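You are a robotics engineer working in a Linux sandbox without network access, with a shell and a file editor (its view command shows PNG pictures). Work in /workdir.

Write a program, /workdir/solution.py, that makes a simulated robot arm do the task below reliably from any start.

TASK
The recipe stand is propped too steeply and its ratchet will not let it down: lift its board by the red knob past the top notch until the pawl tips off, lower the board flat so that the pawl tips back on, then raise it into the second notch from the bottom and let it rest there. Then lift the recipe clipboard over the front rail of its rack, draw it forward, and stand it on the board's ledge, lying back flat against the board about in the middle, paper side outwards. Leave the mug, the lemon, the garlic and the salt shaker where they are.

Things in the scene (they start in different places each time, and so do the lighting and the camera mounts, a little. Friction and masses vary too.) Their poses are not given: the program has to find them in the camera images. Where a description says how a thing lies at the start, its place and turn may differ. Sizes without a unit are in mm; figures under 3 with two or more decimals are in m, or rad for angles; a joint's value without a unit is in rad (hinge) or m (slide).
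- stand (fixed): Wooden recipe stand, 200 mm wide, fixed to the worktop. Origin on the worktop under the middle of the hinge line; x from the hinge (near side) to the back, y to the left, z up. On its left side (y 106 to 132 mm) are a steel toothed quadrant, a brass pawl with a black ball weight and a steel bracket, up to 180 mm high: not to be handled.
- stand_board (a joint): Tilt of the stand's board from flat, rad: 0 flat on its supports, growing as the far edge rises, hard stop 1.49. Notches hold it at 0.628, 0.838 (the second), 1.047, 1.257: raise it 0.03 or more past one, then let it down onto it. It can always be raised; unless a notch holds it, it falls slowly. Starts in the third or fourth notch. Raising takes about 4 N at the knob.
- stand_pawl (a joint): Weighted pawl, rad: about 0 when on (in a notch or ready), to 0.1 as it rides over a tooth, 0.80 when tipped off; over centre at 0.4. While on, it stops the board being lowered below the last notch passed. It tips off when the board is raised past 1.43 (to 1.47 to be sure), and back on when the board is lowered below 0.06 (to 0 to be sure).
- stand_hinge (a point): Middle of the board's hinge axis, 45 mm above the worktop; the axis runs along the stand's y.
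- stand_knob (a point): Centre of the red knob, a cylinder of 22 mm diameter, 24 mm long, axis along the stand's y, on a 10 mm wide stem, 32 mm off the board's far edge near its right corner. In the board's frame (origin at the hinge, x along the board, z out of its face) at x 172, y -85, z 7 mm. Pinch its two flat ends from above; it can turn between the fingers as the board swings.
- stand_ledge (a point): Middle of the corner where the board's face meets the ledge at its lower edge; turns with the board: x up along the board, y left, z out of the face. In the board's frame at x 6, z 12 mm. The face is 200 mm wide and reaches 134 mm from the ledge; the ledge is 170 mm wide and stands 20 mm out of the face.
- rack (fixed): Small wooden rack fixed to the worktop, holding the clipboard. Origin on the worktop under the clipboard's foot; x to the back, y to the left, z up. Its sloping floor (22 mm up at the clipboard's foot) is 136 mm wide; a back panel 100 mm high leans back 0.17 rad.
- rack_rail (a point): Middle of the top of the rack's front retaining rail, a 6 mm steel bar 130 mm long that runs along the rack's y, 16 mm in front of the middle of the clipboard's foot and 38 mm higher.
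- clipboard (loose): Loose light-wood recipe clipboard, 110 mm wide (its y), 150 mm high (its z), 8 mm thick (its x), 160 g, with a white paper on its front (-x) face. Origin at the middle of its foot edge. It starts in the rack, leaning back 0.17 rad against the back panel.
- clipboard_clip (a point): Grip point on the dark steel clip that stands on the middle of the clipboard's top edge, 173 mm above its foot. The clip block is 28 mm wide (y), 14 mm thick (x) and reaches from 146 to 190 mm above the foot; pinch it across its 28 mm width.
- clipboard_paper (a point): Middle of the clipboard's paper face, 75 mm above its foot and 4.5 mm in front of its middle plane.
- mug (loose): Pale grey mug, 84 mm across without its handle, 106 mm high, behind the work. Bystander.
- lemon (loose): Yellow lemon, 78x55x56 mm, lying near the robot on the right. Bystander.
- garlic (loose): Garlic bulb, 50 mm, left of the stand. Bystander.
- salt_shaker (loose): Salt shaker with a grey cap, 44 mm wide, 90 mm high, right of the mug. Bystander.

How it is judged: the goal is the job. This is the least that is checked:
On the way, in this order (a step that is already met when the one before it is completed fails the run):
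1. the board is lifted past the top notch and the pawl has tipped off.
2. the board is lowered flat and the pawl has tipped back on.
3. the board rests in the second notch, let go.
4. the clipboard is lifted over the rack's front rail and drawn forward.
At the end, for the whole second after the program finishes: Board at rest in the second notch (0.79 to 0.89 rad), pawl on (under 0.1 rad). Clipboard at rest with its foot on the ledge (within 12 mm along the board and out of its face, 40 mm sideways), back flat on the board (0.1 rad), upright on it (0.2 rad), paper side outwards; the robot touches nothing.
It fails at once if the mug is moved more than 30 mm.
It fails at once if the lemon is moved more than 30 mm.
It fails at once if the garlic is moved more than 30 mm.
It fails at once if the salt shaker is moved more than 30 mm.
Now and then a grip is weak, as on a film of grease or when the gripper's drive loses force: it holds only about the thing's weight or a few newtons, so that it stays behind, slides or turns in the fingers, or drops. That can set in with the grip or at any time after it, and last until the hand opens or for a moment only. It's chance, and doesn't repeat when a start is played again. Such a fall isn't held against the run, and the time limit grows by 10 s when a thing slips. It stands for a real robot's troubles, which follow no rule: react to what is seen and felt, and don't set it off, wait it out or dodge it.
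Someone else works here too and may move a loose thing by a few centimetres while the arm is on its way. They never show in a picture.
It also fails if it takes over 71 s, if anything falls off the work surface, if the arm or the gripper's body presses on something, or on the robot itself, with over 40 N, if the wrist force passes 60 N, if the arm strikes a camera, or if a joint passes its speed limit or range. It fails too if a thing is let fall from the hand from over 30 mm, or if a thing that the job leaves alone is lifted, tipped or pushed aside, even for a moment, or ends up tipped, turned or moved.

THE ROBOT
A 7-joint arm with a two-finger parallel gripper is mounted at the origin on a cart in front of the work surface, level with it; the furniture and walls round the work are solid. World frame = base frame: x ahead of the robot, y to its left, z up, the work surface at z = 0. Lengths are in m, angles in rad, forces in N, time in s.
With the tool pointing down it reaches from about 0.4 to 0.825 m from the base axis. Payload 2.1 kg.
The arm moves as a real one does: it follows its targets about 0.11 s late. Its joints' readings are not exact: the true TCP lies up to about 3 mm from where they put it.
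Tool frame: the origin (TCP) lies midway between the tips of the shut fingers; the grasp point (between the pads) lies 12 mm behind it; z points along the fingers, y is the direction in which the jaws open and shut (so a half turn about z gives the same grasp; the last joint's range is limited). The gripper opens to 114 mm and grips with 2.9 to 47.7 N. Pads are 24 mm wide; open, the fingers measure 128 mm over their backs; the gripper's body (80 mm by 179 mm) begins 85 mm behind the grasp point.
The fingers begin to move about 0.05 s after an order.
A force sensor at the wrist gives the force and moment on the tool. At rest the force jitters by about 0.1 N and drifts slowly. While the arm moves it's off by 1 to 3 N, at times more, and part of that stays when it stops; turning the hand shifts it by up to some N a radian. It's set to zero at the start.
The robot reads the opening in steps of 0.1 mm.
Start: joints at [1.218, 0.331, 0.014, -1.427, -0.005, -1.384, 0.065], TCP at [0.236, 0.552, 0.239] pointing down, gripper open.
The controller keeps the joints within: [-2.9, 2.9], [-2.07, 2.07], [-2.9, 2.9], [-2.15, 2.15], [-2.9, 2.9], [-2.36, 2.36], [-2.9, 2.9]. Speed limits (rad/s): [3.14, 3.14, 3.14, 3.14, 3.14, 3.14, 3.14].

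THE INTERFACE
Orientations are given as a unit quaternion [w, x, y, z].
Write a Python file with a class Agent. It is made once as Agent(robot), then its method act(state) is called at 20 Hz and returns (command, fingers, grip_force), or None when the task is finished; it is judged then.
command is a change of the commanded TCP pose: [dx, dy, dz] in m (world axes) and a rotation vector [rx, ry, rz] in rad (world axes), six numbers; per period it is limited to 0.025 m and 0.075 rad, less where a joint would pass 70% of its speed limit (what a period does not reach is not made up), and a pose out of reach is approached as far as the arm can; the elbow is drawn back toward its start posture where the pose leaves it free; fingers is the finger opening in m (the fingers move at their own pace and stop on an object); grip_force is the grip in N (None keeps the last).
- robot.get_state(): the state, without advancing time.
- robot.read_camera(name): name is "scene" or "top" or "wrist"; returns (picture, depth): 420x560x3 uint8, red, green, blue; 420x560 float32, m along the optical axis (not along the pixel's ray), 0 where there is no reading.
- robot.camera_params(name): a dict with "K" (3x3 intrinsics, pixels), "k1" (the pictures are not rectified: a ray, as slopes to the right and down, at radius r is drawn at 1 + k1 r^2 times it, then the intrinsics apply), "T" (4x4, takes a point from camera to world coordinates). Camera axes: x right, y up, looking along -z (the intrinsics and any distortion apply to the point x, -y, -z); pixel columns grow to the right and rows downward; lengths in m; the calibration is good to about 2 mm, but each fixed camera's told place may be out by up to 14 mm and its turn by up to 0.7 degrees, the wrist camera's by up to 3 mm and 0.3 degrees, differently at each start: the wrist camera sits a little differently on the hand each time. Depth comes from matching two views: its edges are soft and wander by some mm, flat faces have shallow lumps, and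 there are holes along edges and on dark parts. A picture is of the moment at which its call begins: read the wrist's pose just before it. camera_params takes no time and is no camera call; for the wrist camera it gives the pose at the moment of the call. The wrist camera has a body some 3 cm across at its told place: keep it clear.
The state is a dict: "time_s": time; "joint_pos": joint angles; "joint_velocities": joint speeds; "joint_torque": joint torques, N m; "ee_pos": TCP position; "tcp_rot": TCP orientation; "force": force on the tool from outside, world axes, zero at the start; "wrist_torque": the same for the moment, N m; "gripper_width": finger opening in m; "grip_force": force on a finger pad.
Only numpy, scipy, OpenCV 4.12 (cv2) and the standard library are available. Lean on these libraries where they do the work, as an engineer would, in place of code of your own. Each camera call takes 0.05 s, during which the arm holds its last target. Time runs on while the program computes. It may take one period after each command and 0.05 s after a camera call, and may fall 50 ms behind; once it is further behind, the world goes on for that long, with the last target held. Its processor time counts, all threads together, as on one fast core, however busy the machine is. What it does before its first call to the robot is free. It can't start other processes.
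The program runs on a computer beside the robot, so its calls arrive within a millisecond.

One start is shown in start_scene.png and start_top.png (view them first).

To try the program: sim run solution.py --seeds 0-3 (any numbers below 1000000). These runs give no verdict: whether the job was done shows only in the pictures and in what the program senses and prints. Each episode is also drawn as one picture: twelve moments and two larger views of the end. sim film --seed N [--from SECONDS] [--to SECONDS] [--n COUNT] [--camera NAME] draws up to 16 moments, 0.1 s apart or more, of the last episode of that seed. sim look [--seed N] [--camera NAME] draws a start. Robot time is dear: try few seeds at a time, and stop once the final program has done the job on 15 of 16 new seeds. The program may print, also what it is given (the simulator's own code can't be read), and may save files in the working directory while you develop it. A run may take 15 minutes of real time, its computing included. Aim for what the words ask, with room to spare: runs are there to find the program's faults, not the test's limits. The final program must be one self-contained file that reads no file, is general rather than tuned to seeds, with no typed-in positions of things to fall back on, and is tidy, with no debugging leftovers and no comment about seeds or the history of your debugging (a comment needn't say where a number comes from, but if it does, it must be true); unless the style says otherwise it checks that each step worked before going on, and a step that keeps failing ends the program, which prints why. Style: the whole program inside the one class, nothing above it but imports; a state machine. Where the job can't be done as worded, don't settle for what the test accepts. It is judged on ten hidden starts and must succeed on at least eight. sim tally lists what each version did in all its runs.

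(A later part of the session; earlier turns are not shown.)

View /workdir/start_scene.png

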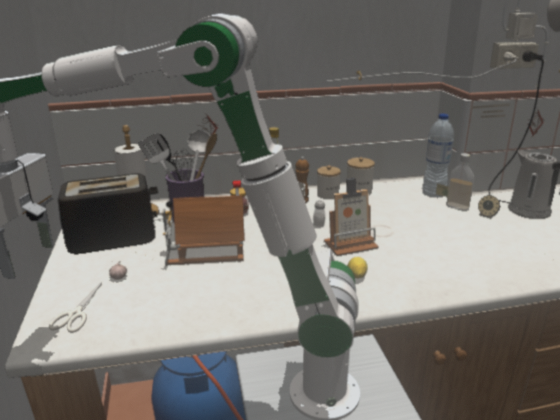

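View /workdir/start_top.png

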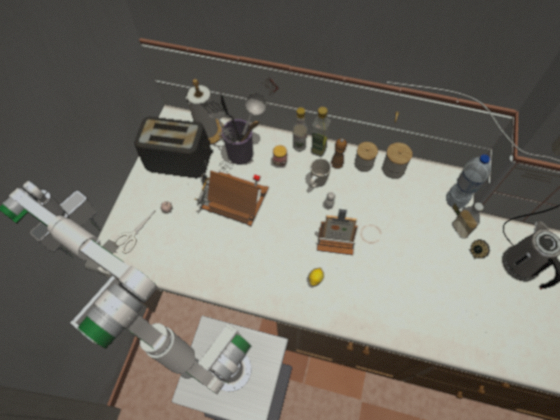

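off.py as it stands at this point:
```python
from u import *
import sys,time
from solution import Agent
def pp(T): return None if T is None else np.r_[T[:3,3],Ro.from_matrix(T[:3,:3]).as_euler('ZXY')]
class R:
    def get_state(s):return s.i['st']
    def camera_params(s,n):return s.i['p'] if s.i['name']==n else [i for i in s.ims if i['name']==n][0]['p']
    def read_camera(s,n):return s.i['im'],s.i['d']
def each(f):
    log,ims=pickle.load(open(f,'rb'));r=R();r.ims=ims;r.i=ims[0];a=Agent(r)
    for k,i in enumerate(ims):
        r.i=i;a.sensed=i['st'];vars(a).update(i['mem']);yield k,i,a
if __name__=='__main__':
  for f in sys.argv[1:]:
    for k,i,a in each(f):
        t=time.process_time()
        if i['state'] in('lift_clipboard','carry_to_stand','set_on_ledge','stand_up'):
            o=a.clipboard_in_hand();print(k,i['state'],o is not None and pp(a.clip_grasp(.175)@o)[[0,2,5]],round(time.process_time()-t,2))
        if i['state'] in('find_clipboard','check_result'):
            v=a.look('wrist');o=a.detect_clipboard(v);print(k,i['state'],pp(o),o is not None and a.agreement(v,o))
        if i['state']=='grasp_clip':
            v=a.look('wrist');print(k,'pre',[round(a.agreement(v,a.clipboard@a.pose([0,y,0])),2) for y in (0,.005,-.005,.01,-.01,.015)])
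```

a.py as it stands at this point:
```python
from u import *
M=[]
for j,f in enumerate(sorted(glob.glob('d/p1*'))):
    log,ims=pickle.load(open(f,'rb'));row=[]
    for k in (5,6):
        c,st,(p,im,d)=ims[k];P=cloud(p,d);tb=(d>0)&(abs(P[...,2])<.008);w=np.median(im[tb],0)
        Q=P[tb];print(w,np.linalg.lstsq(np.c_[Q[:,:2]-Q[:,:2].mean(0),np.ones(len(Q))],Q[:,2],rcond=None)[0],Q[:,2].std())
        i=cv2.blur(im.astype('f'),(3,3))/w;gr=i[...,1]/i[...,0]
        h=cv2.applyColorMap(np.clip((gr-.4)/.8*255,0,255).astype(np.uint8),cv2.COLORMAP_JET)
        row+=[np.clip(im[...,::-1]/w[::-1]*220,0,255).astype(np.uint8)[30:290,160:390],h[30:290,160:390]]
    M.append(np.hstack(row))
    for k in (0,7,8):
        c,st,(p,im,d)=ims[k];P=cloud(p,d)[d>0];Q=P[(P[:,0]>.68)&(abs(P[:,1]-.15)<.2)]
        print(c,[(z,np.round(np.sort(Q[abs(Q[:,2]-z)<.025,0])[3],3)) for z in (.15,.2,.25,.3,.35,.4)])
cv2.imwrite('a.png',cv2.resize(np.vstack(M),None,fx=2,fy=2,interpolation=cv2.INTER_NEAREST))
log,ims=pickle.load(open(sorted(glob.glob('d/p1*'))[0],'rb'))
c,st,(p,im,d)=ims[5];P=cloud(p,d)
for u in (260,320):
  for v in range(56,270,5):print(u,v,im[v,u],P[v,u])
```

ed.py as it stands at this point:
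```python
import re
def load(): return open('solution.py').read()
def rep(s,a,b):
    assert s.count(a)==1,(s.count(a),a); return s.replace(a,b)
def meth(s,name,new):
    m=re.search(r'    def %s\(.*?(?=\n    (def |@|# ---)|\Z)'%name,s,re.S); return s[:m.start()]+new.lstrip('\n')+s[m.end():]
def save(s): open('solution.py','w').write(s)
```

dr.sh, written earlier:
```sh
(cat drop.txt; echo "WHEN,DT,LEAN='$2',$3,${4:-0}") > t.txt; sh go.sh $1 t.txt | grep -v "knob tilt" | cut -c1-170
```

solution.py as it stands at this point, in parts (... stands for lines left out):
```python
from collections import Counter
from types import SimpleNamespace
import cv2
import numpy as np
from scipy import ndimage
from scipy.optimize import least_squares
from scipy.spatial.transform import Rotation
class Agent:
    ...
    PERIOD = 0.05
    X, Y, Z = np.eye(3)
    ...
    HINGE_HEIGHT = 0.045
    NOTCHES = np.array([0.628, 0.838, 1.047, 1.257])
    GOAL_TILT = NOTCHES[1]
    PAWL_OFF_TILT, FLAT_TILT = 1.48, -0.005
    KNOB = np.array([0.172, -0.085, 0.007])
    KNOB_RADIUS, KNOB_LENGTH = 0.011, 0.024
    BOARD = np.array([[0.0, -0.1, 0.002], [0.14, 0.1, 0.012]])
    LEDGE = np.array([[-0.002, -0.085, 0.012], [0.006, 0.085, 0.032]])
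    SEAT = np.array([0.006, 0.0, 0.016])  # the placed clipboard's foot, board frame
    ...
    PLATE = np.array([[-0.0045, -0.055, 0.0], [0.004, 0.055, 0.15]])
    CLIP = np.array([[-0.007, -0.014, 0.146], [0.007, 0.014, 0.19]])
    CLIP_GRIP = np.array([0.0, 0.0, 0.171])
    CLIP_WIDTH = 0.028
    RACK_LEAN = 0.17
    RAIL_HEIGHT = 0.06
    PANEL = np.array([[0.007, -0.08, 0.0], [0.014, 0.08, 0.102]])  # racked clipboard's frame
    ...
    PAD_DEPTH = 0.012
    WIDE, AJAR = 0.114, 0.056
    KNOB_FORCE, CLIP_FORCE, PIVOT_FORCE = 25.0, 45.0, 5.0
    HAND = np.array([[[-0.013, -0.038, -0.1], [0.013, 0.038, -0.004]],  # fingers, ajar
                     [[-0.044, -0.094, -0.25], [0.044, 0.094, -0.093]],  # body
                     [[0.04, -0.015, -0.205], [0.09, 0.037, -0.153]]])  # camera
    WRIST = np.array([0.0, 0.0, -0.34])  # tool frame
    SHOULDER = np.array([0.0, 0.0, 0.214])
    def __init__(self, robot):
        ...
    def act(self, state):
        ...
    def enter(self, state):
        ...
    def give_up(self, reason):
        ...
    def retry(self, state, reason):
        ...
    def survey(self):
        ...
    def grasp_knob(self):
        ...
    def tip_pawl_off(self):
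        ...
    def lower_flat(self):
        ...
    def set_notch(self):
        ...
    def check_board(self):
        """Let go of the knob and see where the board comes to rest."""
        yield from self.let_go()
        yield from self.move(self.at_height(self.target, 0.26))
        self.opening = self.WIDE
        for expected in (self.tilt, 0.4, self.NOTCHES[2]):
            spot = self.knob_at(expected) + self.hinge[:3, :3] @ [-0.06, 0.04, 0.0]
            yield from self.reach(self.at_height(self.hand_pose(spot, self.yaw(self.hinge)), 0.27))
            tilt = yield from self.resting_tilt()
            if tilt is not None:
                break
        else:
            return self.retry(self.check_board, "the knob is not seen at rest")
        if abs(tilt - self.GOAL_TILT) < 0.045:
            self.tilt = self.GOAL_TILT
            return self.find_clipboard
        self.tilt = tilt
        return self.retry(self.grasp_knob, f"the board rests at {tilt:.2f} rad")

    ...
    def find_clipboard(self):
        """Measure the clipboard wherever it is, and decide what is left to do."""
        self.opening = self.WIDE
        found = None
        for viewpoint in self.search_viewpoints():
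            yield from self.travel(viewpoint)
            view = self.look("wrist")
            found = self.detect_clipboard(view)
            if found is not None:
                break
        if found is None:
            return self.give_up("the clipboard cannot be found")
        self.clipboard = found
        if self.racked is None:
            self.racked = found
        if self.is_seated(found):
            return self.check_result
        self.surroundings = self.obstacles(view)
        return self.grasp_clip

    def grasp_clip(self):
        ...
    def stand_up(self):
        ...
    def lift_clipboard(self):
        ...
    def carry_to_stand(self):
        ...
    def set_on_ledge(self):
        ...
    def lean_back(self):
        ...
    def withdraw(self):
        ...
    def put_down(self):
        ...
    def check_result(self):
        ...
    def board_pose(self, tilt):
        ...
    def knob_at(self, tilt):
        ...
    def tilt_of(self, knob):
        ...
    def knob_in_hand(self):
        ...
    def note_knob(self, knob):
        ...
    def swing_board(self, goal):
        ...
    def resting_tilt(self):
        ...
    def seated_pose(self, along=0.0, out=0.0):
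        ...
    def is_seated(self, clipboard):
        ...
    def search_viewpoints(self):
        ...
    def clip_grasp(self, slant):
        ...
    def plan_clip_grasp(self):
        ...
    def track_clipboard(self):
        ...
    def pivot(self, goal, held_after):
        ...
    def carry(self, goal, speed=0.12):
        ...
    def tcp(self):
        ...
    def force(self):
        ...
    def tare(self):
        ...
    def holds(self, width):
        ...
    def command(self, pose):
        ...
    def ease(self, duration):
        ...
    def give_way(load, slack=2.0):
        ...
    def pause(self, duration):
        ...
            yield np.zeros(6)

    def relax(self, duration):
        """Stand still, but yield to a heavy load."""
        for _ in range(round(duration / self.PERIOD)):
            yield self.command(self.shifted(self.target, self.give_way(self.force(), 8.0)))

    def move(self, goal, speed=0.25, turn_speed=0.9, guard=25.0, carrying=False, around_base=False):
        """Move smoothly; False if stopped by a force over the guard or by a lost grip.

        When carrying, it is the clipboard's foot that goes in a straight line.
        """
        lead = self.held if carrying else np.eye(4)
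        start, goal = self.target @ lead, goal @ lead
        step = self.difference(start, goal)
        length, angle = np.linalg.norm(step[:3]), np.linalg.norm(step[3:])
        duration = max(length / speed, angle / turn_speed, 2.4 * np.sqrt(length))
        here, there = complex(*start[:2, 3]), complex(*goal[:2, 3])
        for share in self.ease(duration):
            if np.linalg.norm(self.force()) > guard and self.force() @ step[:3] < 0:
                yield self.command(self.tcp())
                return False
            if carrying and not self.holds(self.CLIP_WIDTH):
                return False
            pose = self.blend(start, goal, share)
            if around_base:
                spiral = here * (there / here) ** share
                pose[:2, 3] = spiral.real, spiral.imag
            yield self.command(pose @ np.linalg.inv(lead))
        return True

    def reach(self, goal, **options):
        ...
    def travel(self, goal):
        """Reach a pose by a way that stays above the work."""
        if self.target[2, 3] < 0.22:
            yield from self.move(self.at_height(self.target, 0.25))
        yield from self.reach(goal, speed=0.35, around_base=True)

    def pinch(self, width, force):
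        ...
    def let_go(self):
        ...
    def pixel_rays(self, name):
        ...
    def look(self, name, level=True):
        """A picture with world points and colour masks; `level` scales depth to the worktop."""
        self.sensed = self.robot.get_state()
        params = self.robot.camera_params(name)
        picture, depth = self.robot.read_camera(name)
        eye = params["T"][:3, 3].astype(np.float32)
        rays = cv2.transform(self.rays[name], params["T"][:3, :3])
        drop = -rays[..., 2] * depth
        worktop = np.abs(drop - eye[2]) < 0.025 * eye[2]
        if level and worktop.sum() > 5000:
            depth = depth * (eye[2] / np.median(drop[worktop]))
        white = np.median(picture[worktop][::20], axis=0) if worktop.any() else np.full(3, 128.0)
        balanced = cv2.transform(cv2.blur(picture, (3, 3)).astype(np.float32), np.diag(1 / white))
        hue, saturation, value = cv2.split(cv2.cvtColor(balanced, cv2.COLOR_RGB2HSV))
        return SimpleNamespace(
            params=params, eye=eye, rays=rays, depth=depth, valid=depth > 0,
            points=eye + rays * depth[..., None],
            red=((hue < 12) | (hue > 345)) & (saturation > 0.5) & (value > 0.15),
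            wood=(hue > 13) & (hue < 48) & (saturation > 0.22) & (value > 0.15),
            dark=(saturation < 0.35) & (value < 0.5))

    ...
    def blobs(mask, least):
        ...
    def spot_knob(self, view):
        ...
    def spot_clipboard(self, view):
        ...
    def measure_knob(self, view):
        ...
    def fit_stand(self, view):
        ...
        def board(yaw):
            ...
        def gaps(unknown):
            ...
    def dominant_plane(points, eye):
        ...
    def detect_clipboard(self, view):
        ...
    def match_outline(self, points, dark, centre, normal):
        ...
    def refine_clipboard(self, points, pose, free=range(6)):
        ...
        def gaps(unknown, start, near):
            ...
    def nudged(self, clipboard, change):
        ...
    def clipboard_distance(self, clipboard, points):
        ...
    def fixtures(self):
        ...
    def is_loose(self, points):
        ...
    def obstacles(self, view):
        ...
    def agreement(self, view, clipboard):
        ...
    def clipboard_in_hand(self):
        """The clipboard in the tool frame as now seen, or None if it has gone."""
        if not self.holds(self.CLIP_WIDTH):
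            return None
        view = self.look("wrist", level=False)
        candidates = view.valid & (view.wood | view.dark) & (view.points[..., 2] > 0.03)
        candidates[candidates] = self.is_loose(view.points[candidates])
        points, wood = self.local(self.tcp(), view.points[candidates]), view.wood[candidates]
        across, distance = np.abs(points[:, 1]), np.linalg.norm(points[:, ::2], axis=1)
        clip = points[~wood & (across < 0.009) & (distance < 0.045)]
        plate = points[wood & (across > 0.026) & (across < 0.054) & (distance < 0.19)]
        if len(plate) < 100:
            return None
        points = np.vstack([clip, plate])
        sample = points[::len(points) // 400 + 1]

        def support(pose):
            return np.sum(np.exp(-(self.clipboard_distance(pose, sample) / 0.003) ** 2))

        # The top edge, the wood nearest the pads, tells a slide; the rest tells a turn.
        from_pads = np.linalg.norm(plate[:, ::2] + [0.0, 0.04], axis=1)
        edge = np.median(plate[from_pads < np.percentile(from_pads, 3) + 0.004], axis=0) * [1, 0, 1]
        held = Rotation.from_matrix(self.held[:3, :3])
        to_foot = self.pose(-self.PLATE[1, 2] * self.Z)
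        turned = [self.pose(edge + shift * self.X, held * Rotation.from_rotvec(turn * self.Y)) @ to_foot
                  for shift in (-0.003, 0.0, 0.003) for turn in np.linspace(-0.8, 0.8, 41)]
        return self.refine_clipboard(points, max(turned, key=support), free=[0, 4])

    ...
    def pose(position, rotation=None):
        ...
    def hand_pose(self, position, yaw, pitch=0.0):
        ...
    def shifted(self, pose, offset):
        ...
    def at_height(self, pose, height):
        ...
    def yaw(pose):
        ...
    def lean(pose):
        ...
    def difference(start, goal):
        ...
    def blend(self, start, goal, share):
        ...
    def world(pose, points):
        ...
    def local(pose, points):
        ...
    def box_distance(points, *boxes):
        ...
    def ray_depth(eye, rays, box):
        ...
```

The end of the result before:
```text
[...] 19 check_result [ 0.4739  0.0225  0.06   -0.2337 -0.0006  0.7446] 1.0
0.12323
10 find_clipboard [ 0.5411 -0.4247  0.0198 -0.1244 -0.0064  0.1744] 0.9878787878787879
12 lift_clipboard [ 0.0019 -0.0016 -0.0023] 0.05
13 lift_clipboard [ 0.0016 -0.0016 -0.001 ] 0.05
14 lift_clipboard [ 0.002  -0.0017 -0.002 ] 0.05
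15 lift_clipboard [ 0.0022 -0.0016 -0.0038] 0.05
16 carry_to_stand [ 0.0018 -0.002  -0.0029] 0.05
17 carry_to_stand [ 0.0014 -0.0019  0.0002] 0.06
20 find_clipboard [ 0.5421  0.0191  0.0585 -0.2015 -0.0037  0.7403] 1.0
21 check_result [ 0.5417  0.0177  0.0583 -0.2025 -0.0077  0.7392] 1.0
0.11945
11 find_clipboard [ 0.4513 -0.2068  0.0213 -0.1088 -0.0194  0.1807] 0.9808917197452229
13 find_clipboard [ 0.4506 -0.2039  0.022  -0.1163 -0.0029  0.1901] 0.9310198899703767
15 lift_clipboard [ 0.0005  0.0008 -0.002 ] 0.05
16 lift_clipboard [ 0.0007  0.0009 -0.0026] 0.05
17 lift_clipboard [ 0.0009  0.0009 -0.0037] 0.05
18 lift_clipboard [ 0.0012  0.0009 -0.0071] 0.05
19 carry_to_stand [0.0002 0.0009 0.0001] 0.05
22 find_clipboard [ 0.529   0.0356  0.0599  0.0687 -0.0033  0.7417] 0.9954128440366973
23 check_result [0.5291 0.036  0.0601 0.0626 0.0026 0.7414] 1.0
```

```bash
cd /workdir; cat > a.py <<'E'
from off import *
M=[]
for k,i,a in each('d/r_0.14363.pkl'):
    if k in(18,21):
        v=a.look('wrist');mo=Agent.match_outline
        def m(p,d,c,n):
            g=mo(a,p,d,c,n);f=a.refine_clipboard(p,g);print(c,n,pp(g),pp(f),a.agreement(v,f));return g
        a.match_outline=m;a.detect_clipboard(v);print()
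        M.append(np.hstack([np.dstack([v.dark,v.wood,v.points[...,2]>.0045]).astype(np.uint8)*255,i['im'][...,::-1]]))
for k,i,a in each('d/r_0.14760.pkl'):
    if k in(21,):
        v=a.look('wrist');M.append(np.hstack([np.dstack([v.dark,v.wood,v.points[...,2]>.0045]).astype(np.uint8)*255,i['im'][...,::-1]]))
cv2.imwrite('a.png',np.vstack(M))
E
python3 a.py
```

View /workdir/a.png

```text
[ 0.5429 -0.1328  0.0101] [-0.015   0.0024  0.9999] [ 0.4873 -0.1832  0.0048  0.8354 -0.0127  1.5625] [ 0.4914 -0.1834  0.0042  0.8562 -0.0058  1.5544] 0.7411764705882353
[ 0.5102 -0.1675  0.0185] [0.006  0.0254 0.9997] [ 0.4863 -0.1778  0.0072  0.8125 -0.0131  1.5933] [ 0.4914 -0.1834  0.0042  0.8562 -0.0058  1.5544] 0.7411764705882353
[ 0.561  -0.0813  0.0058] [-0.0046  0.0006  1.    ] [ 0.4894 -0.1839  0.0053  0.8372 -0.0038  1.5682] [ 0.4914 -0.1834  0.0042  0.8562 -0.0058  1.5544] 0.7411764705882353
[ 0.4128 -0.1885  0.0484] [0.0683 0.0335 0.9971] [ 0.3326 -0.2344  0.0479 -0.557  -0.0647  1.6111] [ 0.3411 -0.2277  0.055  -0.6329 -0.2778  1.6601] 0.0267022696929239
[ 0.5146 -0.0685  0.1331] [-0.3765 -0.2442  0.8937] [ 0.612  -0.1333  0.1504  1.7463 -0.4332  1.3952] [ 0.5231 -0.1359  0.1616  1.2007 -1.0293  1.4435] 0.0
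[ 0.4484 -0.0569  0.0343] [0.0377 0.0598 0.9975] [ 0.606   0.2071  0.0019 -1.7374 -0.0273  1.5055] [ 0.6039  0.2022  0.0083 -1.7281 -0.0402  1.5779] 0.24324324324324326

[ 0.5451 -0.1361  0.0101] [-0.0124  0.0024  0.9999] [ 0.4895 -0.1826  0.005   0.8354 -0.0108  1.5642] [ 0.4911 -0.1843  0.004   0.8519 -0.0061  1.5528] 0.5652173913043478
[ 0.5252 -0.158   0.0182] [0.0127 0.0256 0.9996] [ 0.5004 -0.1865  0.0077  0.9168 -0.0055  1.5988] [ 0.4912 -0.1844  0.004   0.8532 -0.006   1.5529] 0.5652173913043478
[ 0.5512 -0.1475  0.0077] [ 0.0519 -0.0053  0.9986] [ 0.4918 -0.1824  0.0081  0.8426  0.0423  1.6014] [ 0.4912 -0.1844  0.004   0.8532 -0.006   1.5529] 0.5652173913043478
[ 0.458  -0.1296  0.0476] [ 0.0639 -0.0121  0.9979] [ 0.3341 -0.2393  0.0455 -0.6151 -0.0271  1.63  ] [ 0.3415 -0.2359  0.0542 -0.6099 -0.2104  1.6915] 0.03174603174603175
[ 0.4772 -0.1606  0.0436] [0.007  0.0338 0.9994] [ 0.406  -0.2782  0.044   2.4791  0.031   1.586 ] [ 0.4079 -0.2699  0.0494  2.4928  0.2035  1.5761] 0.0
[ 0.498  -0.0315  0.0287] [0.0166 0.0582 0.9982] [ 0.6163  0.2474  0.0019 -1.7345 -0.007   1.5106] [ 0.6068  0.2369  0.0075 -1.7265 -0.0263  1.5736] 0.0
```

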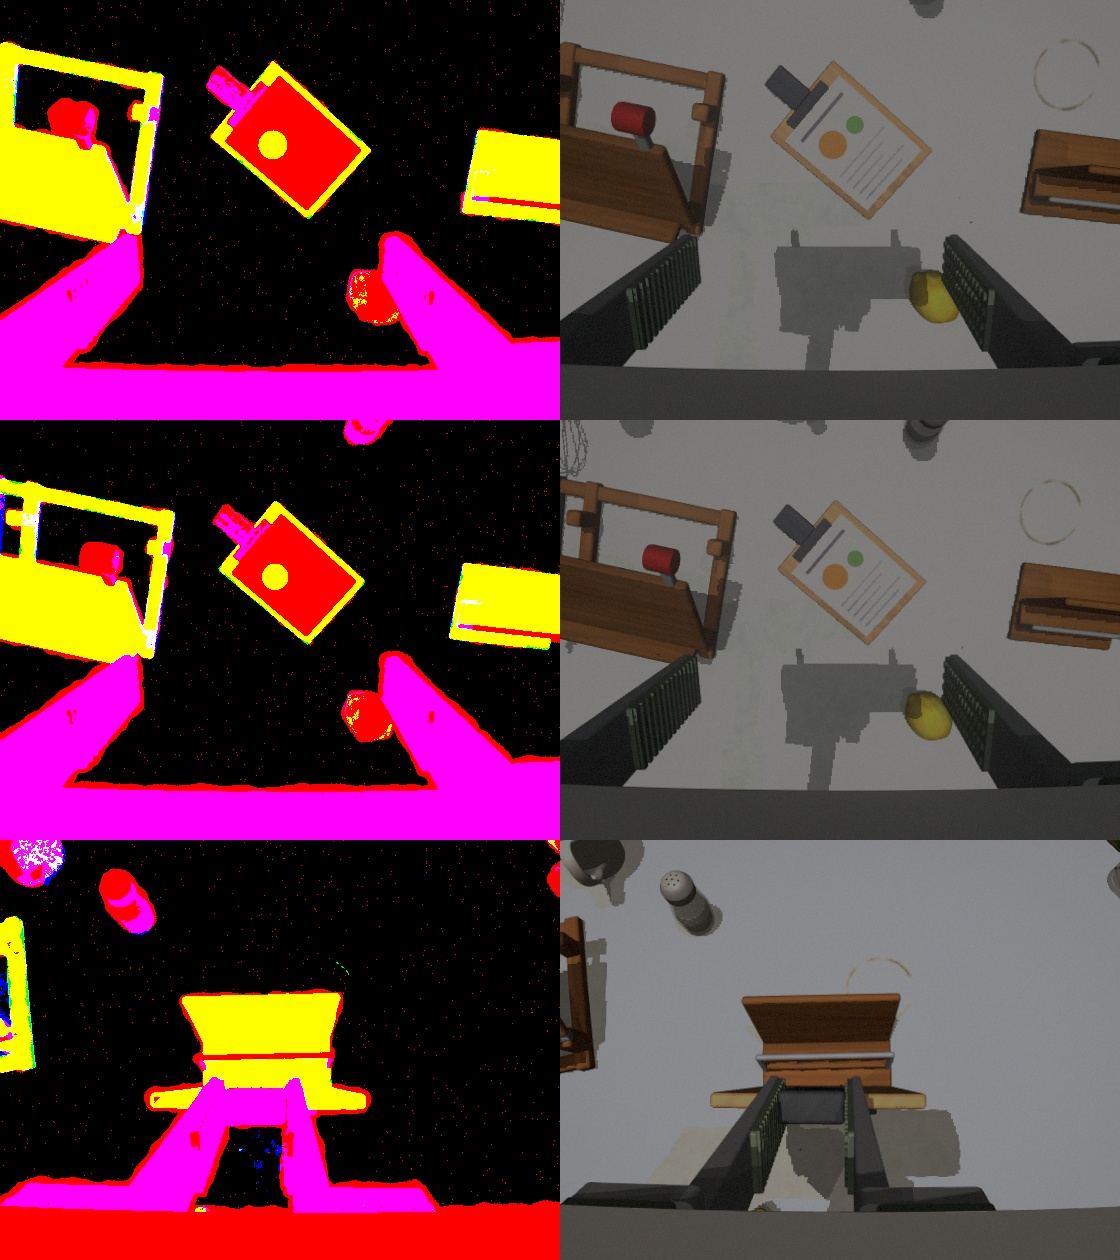

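```bash
cd /workdir; cat > e4.py <<'E'
from ed import *
s=load()
s=rep(s,"dark=(saturation < 0.35) & (value < 0.5))","dark=(saturation < 0.35) & (value < 0.68) | (value < 0.12))")
s=rep(s,"(saturation > 0.22) & (value > 0.15)","(saturation > 0.22) & (value > 0.12)")
s=rep(s,"(saturation > 0.5) & (value > 0.15)","(saturation > 0.5) & (value > 0.12)")
s=rep(s,"across > 0.026","across > 0.032")
s=rep(s,"np.percentile(from_pads, 3) + 0.004","np.percentile(from_pads, 8) + 0.003")
save(s)
E
python3 e4.py; for f in d/r_*; do echo $f; python3 off.py $f | sed 's/np.float64//g' | awk '/find_clip|check_res/{printf "%s:det %.2f  ",$1,$NF;next} /pre/{printf "pre %s ",$3;next} {$2="";$NF="";printf "\n   %s",$0} END{print ""}'; done
```

```text
d/r_0.11694.pkl
10:det 0.97  pre [(1.0), 
   12  [ 0.001 0.0017 -0.004 ] 
   13  [ 0.0039 0.0005 -0.0234] 
   14  [ 0.009 -0.0035 -0.0543] 
   15  [ 0.0088 -0.0035 -0.0532] 18:det 1.00  19:det 1.00  
d/r_0.11945.pkl
11:det 0.99  pre [(1.0), 13:det 0.93  pre [(0.99), 
   15  [ 0.0008 0.0008 -0.004 ] 
   16  [ 0.0008 0.0009 -0.0038] 
   17  [ 0.0013 0.0009 -0.0064] 
   18  [ 0.0015 0.001 -0.0088] 
   19  [ 0.0006 0.0009 -0.0025] 22:det 1.00  23:det 1.00  
d/r_0.12323.pkl
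10:det 0.99  pre [(0.93), 
   12  [ 0.0018 -0.0016 -0.0017] 
   13  [ 0.0016 -0.0017 -0.0009] 
   14  [ 0.0021 -0.0017 -0.0029] 
   15  [ 0.0022 -0.0017 -0.0042] 
   16  [ 0.0017 -0.002 -0.002 ] 
   17  [ 0.0015 -0.0015 -0.0004] 20:det 1.00  21:det 1.00  
d/r_0.12706.pkl
11:det 0.99  pre [(0.98), 
   13  [ 0.0015 0.002 -0.0058] 
   14  [ 0.0017 0.0021 -0.0067] 
   15  [ 0.0015 0.0021 -0.0059] 18:det 1.00  19:det 1.00  
d/r_0.12775.pkl
11:det 0.98  pre [(0.9), 
   13  [-0.0005 0.001 0.0026] 
   14  [-0.0009 0.0011 0.005 ] 
   15  [-0.0011 0.0011 0.0075] 18:det 1.00  19:det 1.00  
d/r_0.13308.pkl
9:det 0.99  pre [(1.0), 
   11  [ 0.0013 -0.0002 -0.0064] 
   12  [ 0.0009 -0.0001 -0.0054] 13:det 0.00  14:det 1.00  pre [(1.0), 
   16  [-0.0014 -0.0123 -0.0636] 
   17  [-0.001 -0.0123 -0.0643] 
   18  [-0.0014 -0.0123 -0.0616] 
   19  [-0.0009 -0.0122 -0.0652] 
   20  [-0.0007 -0.0122 -0.0664] 
   21  [-0.001 -0.0123 -0.0642] 
   22  [-0.0012 -0.0123 -0.0631] 
   23  [-0.0013 -0.0122 -0.0625] 24:det 1.00  25:det 1.00  
d/r_0.13377.pkl
10:det 0.99  pre [(1.0), 
   12  [ 0.0024 -0. -0.0149] 
   13  [ 0.0105 -0.0003 -0.0586] 
   14  [ 0.0109 -0.0003 -0.0614] 
   15  [ 0.0109 -0. -0.0614] 
   16  [ 0.0108 -0.0001 -0.0605] 19:det 1.00  20:det 1.00  
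d/r_0.14205.pkl
11:det 0.99  pre [(1.0), 
   13  [ 0.0007 0.0027 -0.0024] 
   14  [ 0.0013 0.0028 -0.0074] 
   15  [ 0.0015 0.0029 -0.0087] 
   16  [ 0.0008 0.0029 -0.0032] 19:det 1.00  20:det 1.00  
d/r_0.14363.pkl
11:det 0.97  pre [(0.99), 
   13  [ 0.0016 0.0011 -0.01 ] 
   14  [ 0.0013 0.0012 -0.0083] 15:det 0.00  16:det 1.00  pre [(0.82), 18:det 1.00  pre [(0.63), 20:det 1.00  21:det 1.00  22:det 1.00  pre [(1.0), 
   24  [ 0.0025 -0.0046 0.0556] 
   25  [ 0.0019 -0.0047 0.0594] 
   26  [-0.0011 -0.0045 0.0809] 
   27  [-0.0011 -0.0045 0.0797] 
   28  [ 0.0005 -0.0045 0.0693] 
   29  [ 0.0001 -0.0045 0.0716] 
   30  [ 0.0006 -0.0046 0.0697] 
   31  [ 0.0014 -0.0046 0.0644] 32:det 0.99  33:det 1.00  
d/r_0.14629.pkl
10:det 1.00  pre [(0.9), 
   12  [ 0.0017 -0.0008 -0.003 ] 
   13  [ 0.0018 -0.0008 -0.0028] 
   14  [ 0.0016 -0.0008 -0.0024] 
   15  [ 0.0013 -0.0007 -0.0002] 
   16  [ 0.0016 -0.0005 -0.0011] 
   17  [ 0.0014 -0.0007 -0.0007] 20:det 1.00  21:det 0.99  
d/r_0.14760.pkl
11:det 1.00  pre [(1.0), 
   13  [ 0.0014 0.0014 -0.0069] 
   14  [ 0.0012 0.0015 -0.0054] 15:det 1.00  pre [(1.0), 17:det 0.99  pre [(1.0), 
   19  [-0.0203 -0.0043 0.1195] 
   20  [-0.0204 -0.0043 0.1197] 
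   21  [-0.0208 -0.0041 0.1222] 
   22  [-0.0212 -0.0041 0.1245] 
   23  [-0.021 -0.0042 0.124 ] 
   24  [-0.0204 -0.0042 0.1197] 
   25  [-0.0198 -0.0043 0.1161] 
   26  [-0.02 -0.0043 0.116 ] 27:det 1.00  28:det 1.00
```

```bash
cd /workdir; cat > e5.py <<'E'
from ed import *
s=load()
s=rep(s,'''        self.opening = self.WIDE
        found = None
''','''        found = None
''')
s=rep(s,'''        yield from self.reach(goal, speed=0.35''','''        self.opening = self.WIDE
        yield from self.reach(goal, speed=0.35''')
s=rep(s,"Reach a pose by a way that stays above the work.","Reach a viewpoint by a way that stays above the work, fingers out of the picture.")
s=rep(s,"turn_speed=0.9","turn_speed=0.8")
save(s)
E
python3 e5.py; (sh dr.sh 11 lower_flat 0.3;  sh dr.sh 12 set_notch 1.15; sh dr.sh 13 carry_to_stand 2.1; sh dr.sh 14 lift_clipboard 1.3) | grep -v inhand | sed 's/ q \[.*//'
```

```text
seed 11: ran (36.74 s, 0.54 s of it while the program computed)
  peaks (forces smoothed over 0.04 s; joint_speed as a share of its limit): {'wrist_N': 7.83, 'joint_speed': 0.39}
  printed:
    3.86 end survey peakF 3.8 tilt 1.047
    6.56 end grasp_knob peakF 2.6 tilt 1.047
    7.91 end tip_pawl_off peakF 6.7 tilt 1.465
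    11.66 end lower_flat peakF 5.7 tilt 0.006
    15.26 end set_notch peakF 7.5 tilt 0.839
    17.76 end check_board peakF 2.4 tilt 0.838
       detect [ 0.5039 -0.3838  0.0202 -0.1396 -0.0107  0.177 ] 0.99 0.16s 
    19.96 end find_clipboard peakF 3.6 tilt 0.838
    23.43 end grasp_clip peakF 2.0 tilt 0.838
    25.38 end lift_clipboard peakF 3.6 tilt 0.838
    29.38 end carry_to_stand peakF 3.3 tilt 0.838
    31.03 end set_on_ledge peakF 4.5 tilt 0.838
    32.78 end lean_back peakF 6.2 tilt 0.838
    33.63 end withdraw peakF 3.0 tilt 0.838
       detect [ 0.4192  0.1872  0.0588 -0.241  -0.0005  0.7392] 1.0 0.16s ('seat err', array([-0.0006, -0.0009,  0.0018, -0.0038,  0.0028,  0.0064]))
    34.68 end find_clipboard peakF 3.7 tilt 0.838
       detect [ 0.4194  0.1877  0.0587 -0.2383 -0.0049  0.7378] 1.0 0.18s ('seat err', array([-0.0004, -0.0004,  0.0018, -0.0048, -0.0023,  0.005 ]))
    Done at 35.2 s.
    35.16 end check_result peakF 0.7 tilt 0.838
    d/r_0.14974.pkl hinge [ 0.4263  0.1864  0.042  -0.2363  0.      0.    ]
seed 11 drawn, picture: /workdir/pics/film_19_11.png
1 run
seed 12: ran (45.55 s, 0.55 s of it while the program computed)
  peaks (forces smoothed over 0.04 s; joint_speed as a share of its limit): {'wrist_N': 7.84, 'joint_speed': 0.36}
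  printed:
    3.90 end survey peakF 4.1 tilt 1.047
    6.55 end grasp_knob peakF 3.7 tilt 1.047
    8.60 end tip_pawl_off peakF 5.8 tilt 1.481
    12.25 end lower_flat peakF 6.6 tilt -0.001
    At 13.9 s the board was not set in its notch; going on with 'check_board'.
    13.90 end set_notch peakF 7.8 tilt 0.776
    At 16.6 s the board rests at -0.01 rad; going on with 'grasp_knob'.
    16.55 end check_board peakF 2.2 tilt -0.009
    20.20 end grasp_knob peakF 3.0 tilt -0.001
    20.90 end lower_flat peakF 5.6 tilt -0.001
    24.50 end set_notch peakF 7.1 tilt 0.843
    26.95 end check_board peakF 2.9 tilt 0.838
       detect [ 0.4474 -0.3468  0.0216 -0.1389 -0.019   0.1752] 0.99 0.16s 
    29.10 end find_clipboard peakF 3.3 tilt 0.838
    32.53 end grasp_clip peakF 2.5 tilt 0.838
    34.48 end lift_clipboard peakF 3.2 tilt 0.838
    38.08 end carry_to_stand peakF 3.5 tilt 0.838
    39.78 end set_on_ledge peakF 2.2 tilt 0.838
    41.53 end lean_back peakF 3.1 tilt 0.838
    42.38 end withdraw peakF 2.1 tilt 0.838
       detect [ 0.4877  0.1557  0.0601 -0.171   0.0145  0.7397] 1.0 0.17s ('seat err', array([ 0.0011,  0.0044, -0.0012, -0.0005,  0.0199,  0.0068]))
    43.43 end find_clipboard peakF 3.3 tilt 0.838
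       detect [ 0.4869  0.1505  0.0606 -0.1515 -0.0059  0.7419] 1.0 0.18s ('seat err', array([ 0.0008, -0.0009, -0.0008,  0.0004, -0.0082,  0.0091]))
    Done at 43.9 s.
    43.93 end check_result peakF 0.6 tilt 0.838
    d/r_0.14592.pkl hinge [ 0.4948  0.1501  0.0466 -0.1573  0.      0.    ]
seed 12 drawn, picture: /workdir/pics/film_20_12.png
1 run
seed 13: ran (42.53 s, 0.72 s of it while the program computed)
  peaks (forces smoothed over 0.04 s; joint_speed as a share of its limit): {'wrist_N': 8.12, 'joint_speed': 0.35}
  printed:
    3.65 end survey peakF 3.3 tilt 1.047
    6.60 end grasp_knob peakF 3.2 tilt 1.047
    8.65 end tip_pawl_off peakF 6.5 tilt 1.48
    12.30 end lower_flat peakF 8.6 tilt 0.0
    15.90 end set_notch peakF 8.9 tilt 0.839
    18.40 end check_board peakF 3.1 tilt 0.838
       detect [ 0.4136 -0.2393  0.0219 -0.1776 -0.0271  0.1781] 0.95 0.17s 
    20.35 end find_clipboard peakF 5.3 tilt 0.838
    At 23.8 s the fingers have no firm hold of the clip; going on with 'withdraw'.
    23.81 end grasp_clip peakF 4.9 tilt 0.838
    24.66 end withdraw peakF 2.0 tilt 0.838
       detect [ 0.4124 -0.2401  0.0218 -0.1848 -0.015   0.1852] 0.99 0.16s 
    25.81 end find_clipboard peakF 3.1 tilt 0.838
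    At 29.3 s the fingers have no firm hold of the clip; going on with 'withdraw'.
    29.34 end grasp_clip peakF 3.0 tilt 0.838
    30.19 end withdraw peakF 2.1 tilt 0.838
       detect [ 0.4125 -0.2401  0.0218 -0.1853 -0.0089  0.1805] 1.0 0.15s 
    31.39 end find_clipboard peakF 2.6 tilt 0.838
    34.88 end grasp_clip peakF 4.2 tilt 0.838
    36.83 end lift_clipboard peakF 3.0 tilt 0.838
    At 39.3 s the clipboard was lost on the way; going on with 'put_down'.
    39.28 end carry_to_stand peakF 3.0 tilt 0.838
    39.28 end put_down peakF 0.0 tilt 0.838
    40.13 end withdraw peakF 1.8 tilt 0.838
       detect [ 0.4141  0.0215  0.0039 -1.343   0.0027  1.5439] 1.0 0.18s ('seat err', array([ 0.0891, -0.2136,  0.0046, -1.1162,  0.6827,  1.2458]))
    40.88 end find_clipboard peakF 2.0 tilt 0.838
    Stopped at 40.9 s: the clipboard lies where the hand cannot get at its clip.
    40.88 end grasp_clip peakF 0.0 tilt 0.838
    d/r_0.12265.pkl hinge [ 0.3786  0.2409  0.0449 -0.1198  0.      0.    ]
seed 13 drawn, picture: /workdir/pics/film_21_13.png
1 run
seed 14: ran (48.16 s, 1.66 s of it while the program computed)
  peaks (forces smoothed over 0.04 s; joint_speed as a share of its limit): {'wrist_N': 8.29, 'joint_speed': 0.25}
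  printed:
    3.20 end survey peakF 3.5 tilt 1.047
    5.90 end grasp_knob peakF 4.2 tilt 1.047
    7.25 end tip_pawl_off peakF 6.9 tilt 1.465
    10.20 end lower_flat peakF 5.9 tilt -0.0
    13.10 end set_notch peakF 8.6 tilt 0.843
    15.60 end check_board peakF 3.0 tilt 0.838
       detect [ 0.5104 -0.2777  0.0212  0.0896  0.0006  0.1744] 0.99 0.16s 
    17.70 end find_clipboard peakF 2.5 tilt 0.838
    At 21.1 s the fingers have no firm hold of the clip; going on with 'withdraw'.
    21.14 end grasp_clip peakF 2.1 tilt 0.838
    21.99 end withdraw peakF 1.6 tilt 0.838
       detect [ 0.5101 -0.2785  0.0212  0.09   -0.0032  0.1781] 0.99 0.15s 
    23.39 end find_clipboard peakF 2.5 tilt 0.838
    26.82 end grasp_clip peakF 2.1 tilt 0.838
    At 28.5 s the clipboard was lost over the rail; going on with 'put_down'.
    28.47 end lift_clipboard peakF 3.4 tilt 0.838
    28.47 end put_down peakF 0.0 tilt 0.838
    29.32 end withdraw peakF 1.7 tilt 0.838
       detect [ 0.5011 -0.2882  0.0235  0.0922  0.0047  0.2727] 0.84 0.96s ('seat err', array([-0.0655, -0.3971, -0.1082, -0.0667,  0.0663, -0.4582]))
    30.07 end find_clipboard peakF 1.7 tilt 0.838
    34.32 end grasp_clip peakF 2.3 tilt 0.838
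    35.42 end stand_up peakF 3.9 tilt 0.838
    37.32 end lift_clipboard peakF 3.4 tilt 0.838
    40.47 end carry_to_stand peakF 4.2 tilt 0.838
    42.12 end set_on_ledge peakF 2.9 tilt 0.838
    43.87 end lean_back peakF 7.9 tilt 0.838
    44.72 end withdraw peakF 2.7 tilt 0.838
       detect [ 0.5471  0.1268  0.06    0.1892 -0.0029  0.7422] 1.0 0.16s ('seat err', array([ 0.0008,  0.0022,  0.0006,  0.0004, -0.0042,  0.0094]))
    46.07 end find_clipboard peakF 2.7 tilt 0.838
       detect [0.5473 0.1263 0.06   0.1844 0.003  0.7412] 1.0 0.17s ('seat err', array([0.0008, 0.0017, 0.0006, 0.0008, 0.0033, 0.0084]))
    Done at 46.6 s.
    46.56 end check_result peakF 0.5 tilt 0.838
    d/r_0.14772.pkl hinge [0.5544 0.1259 0.045  0.186  0.     0.    ]
seed 14 drawn, picture: /workdir/pics/film_22_14.png
1 run
```

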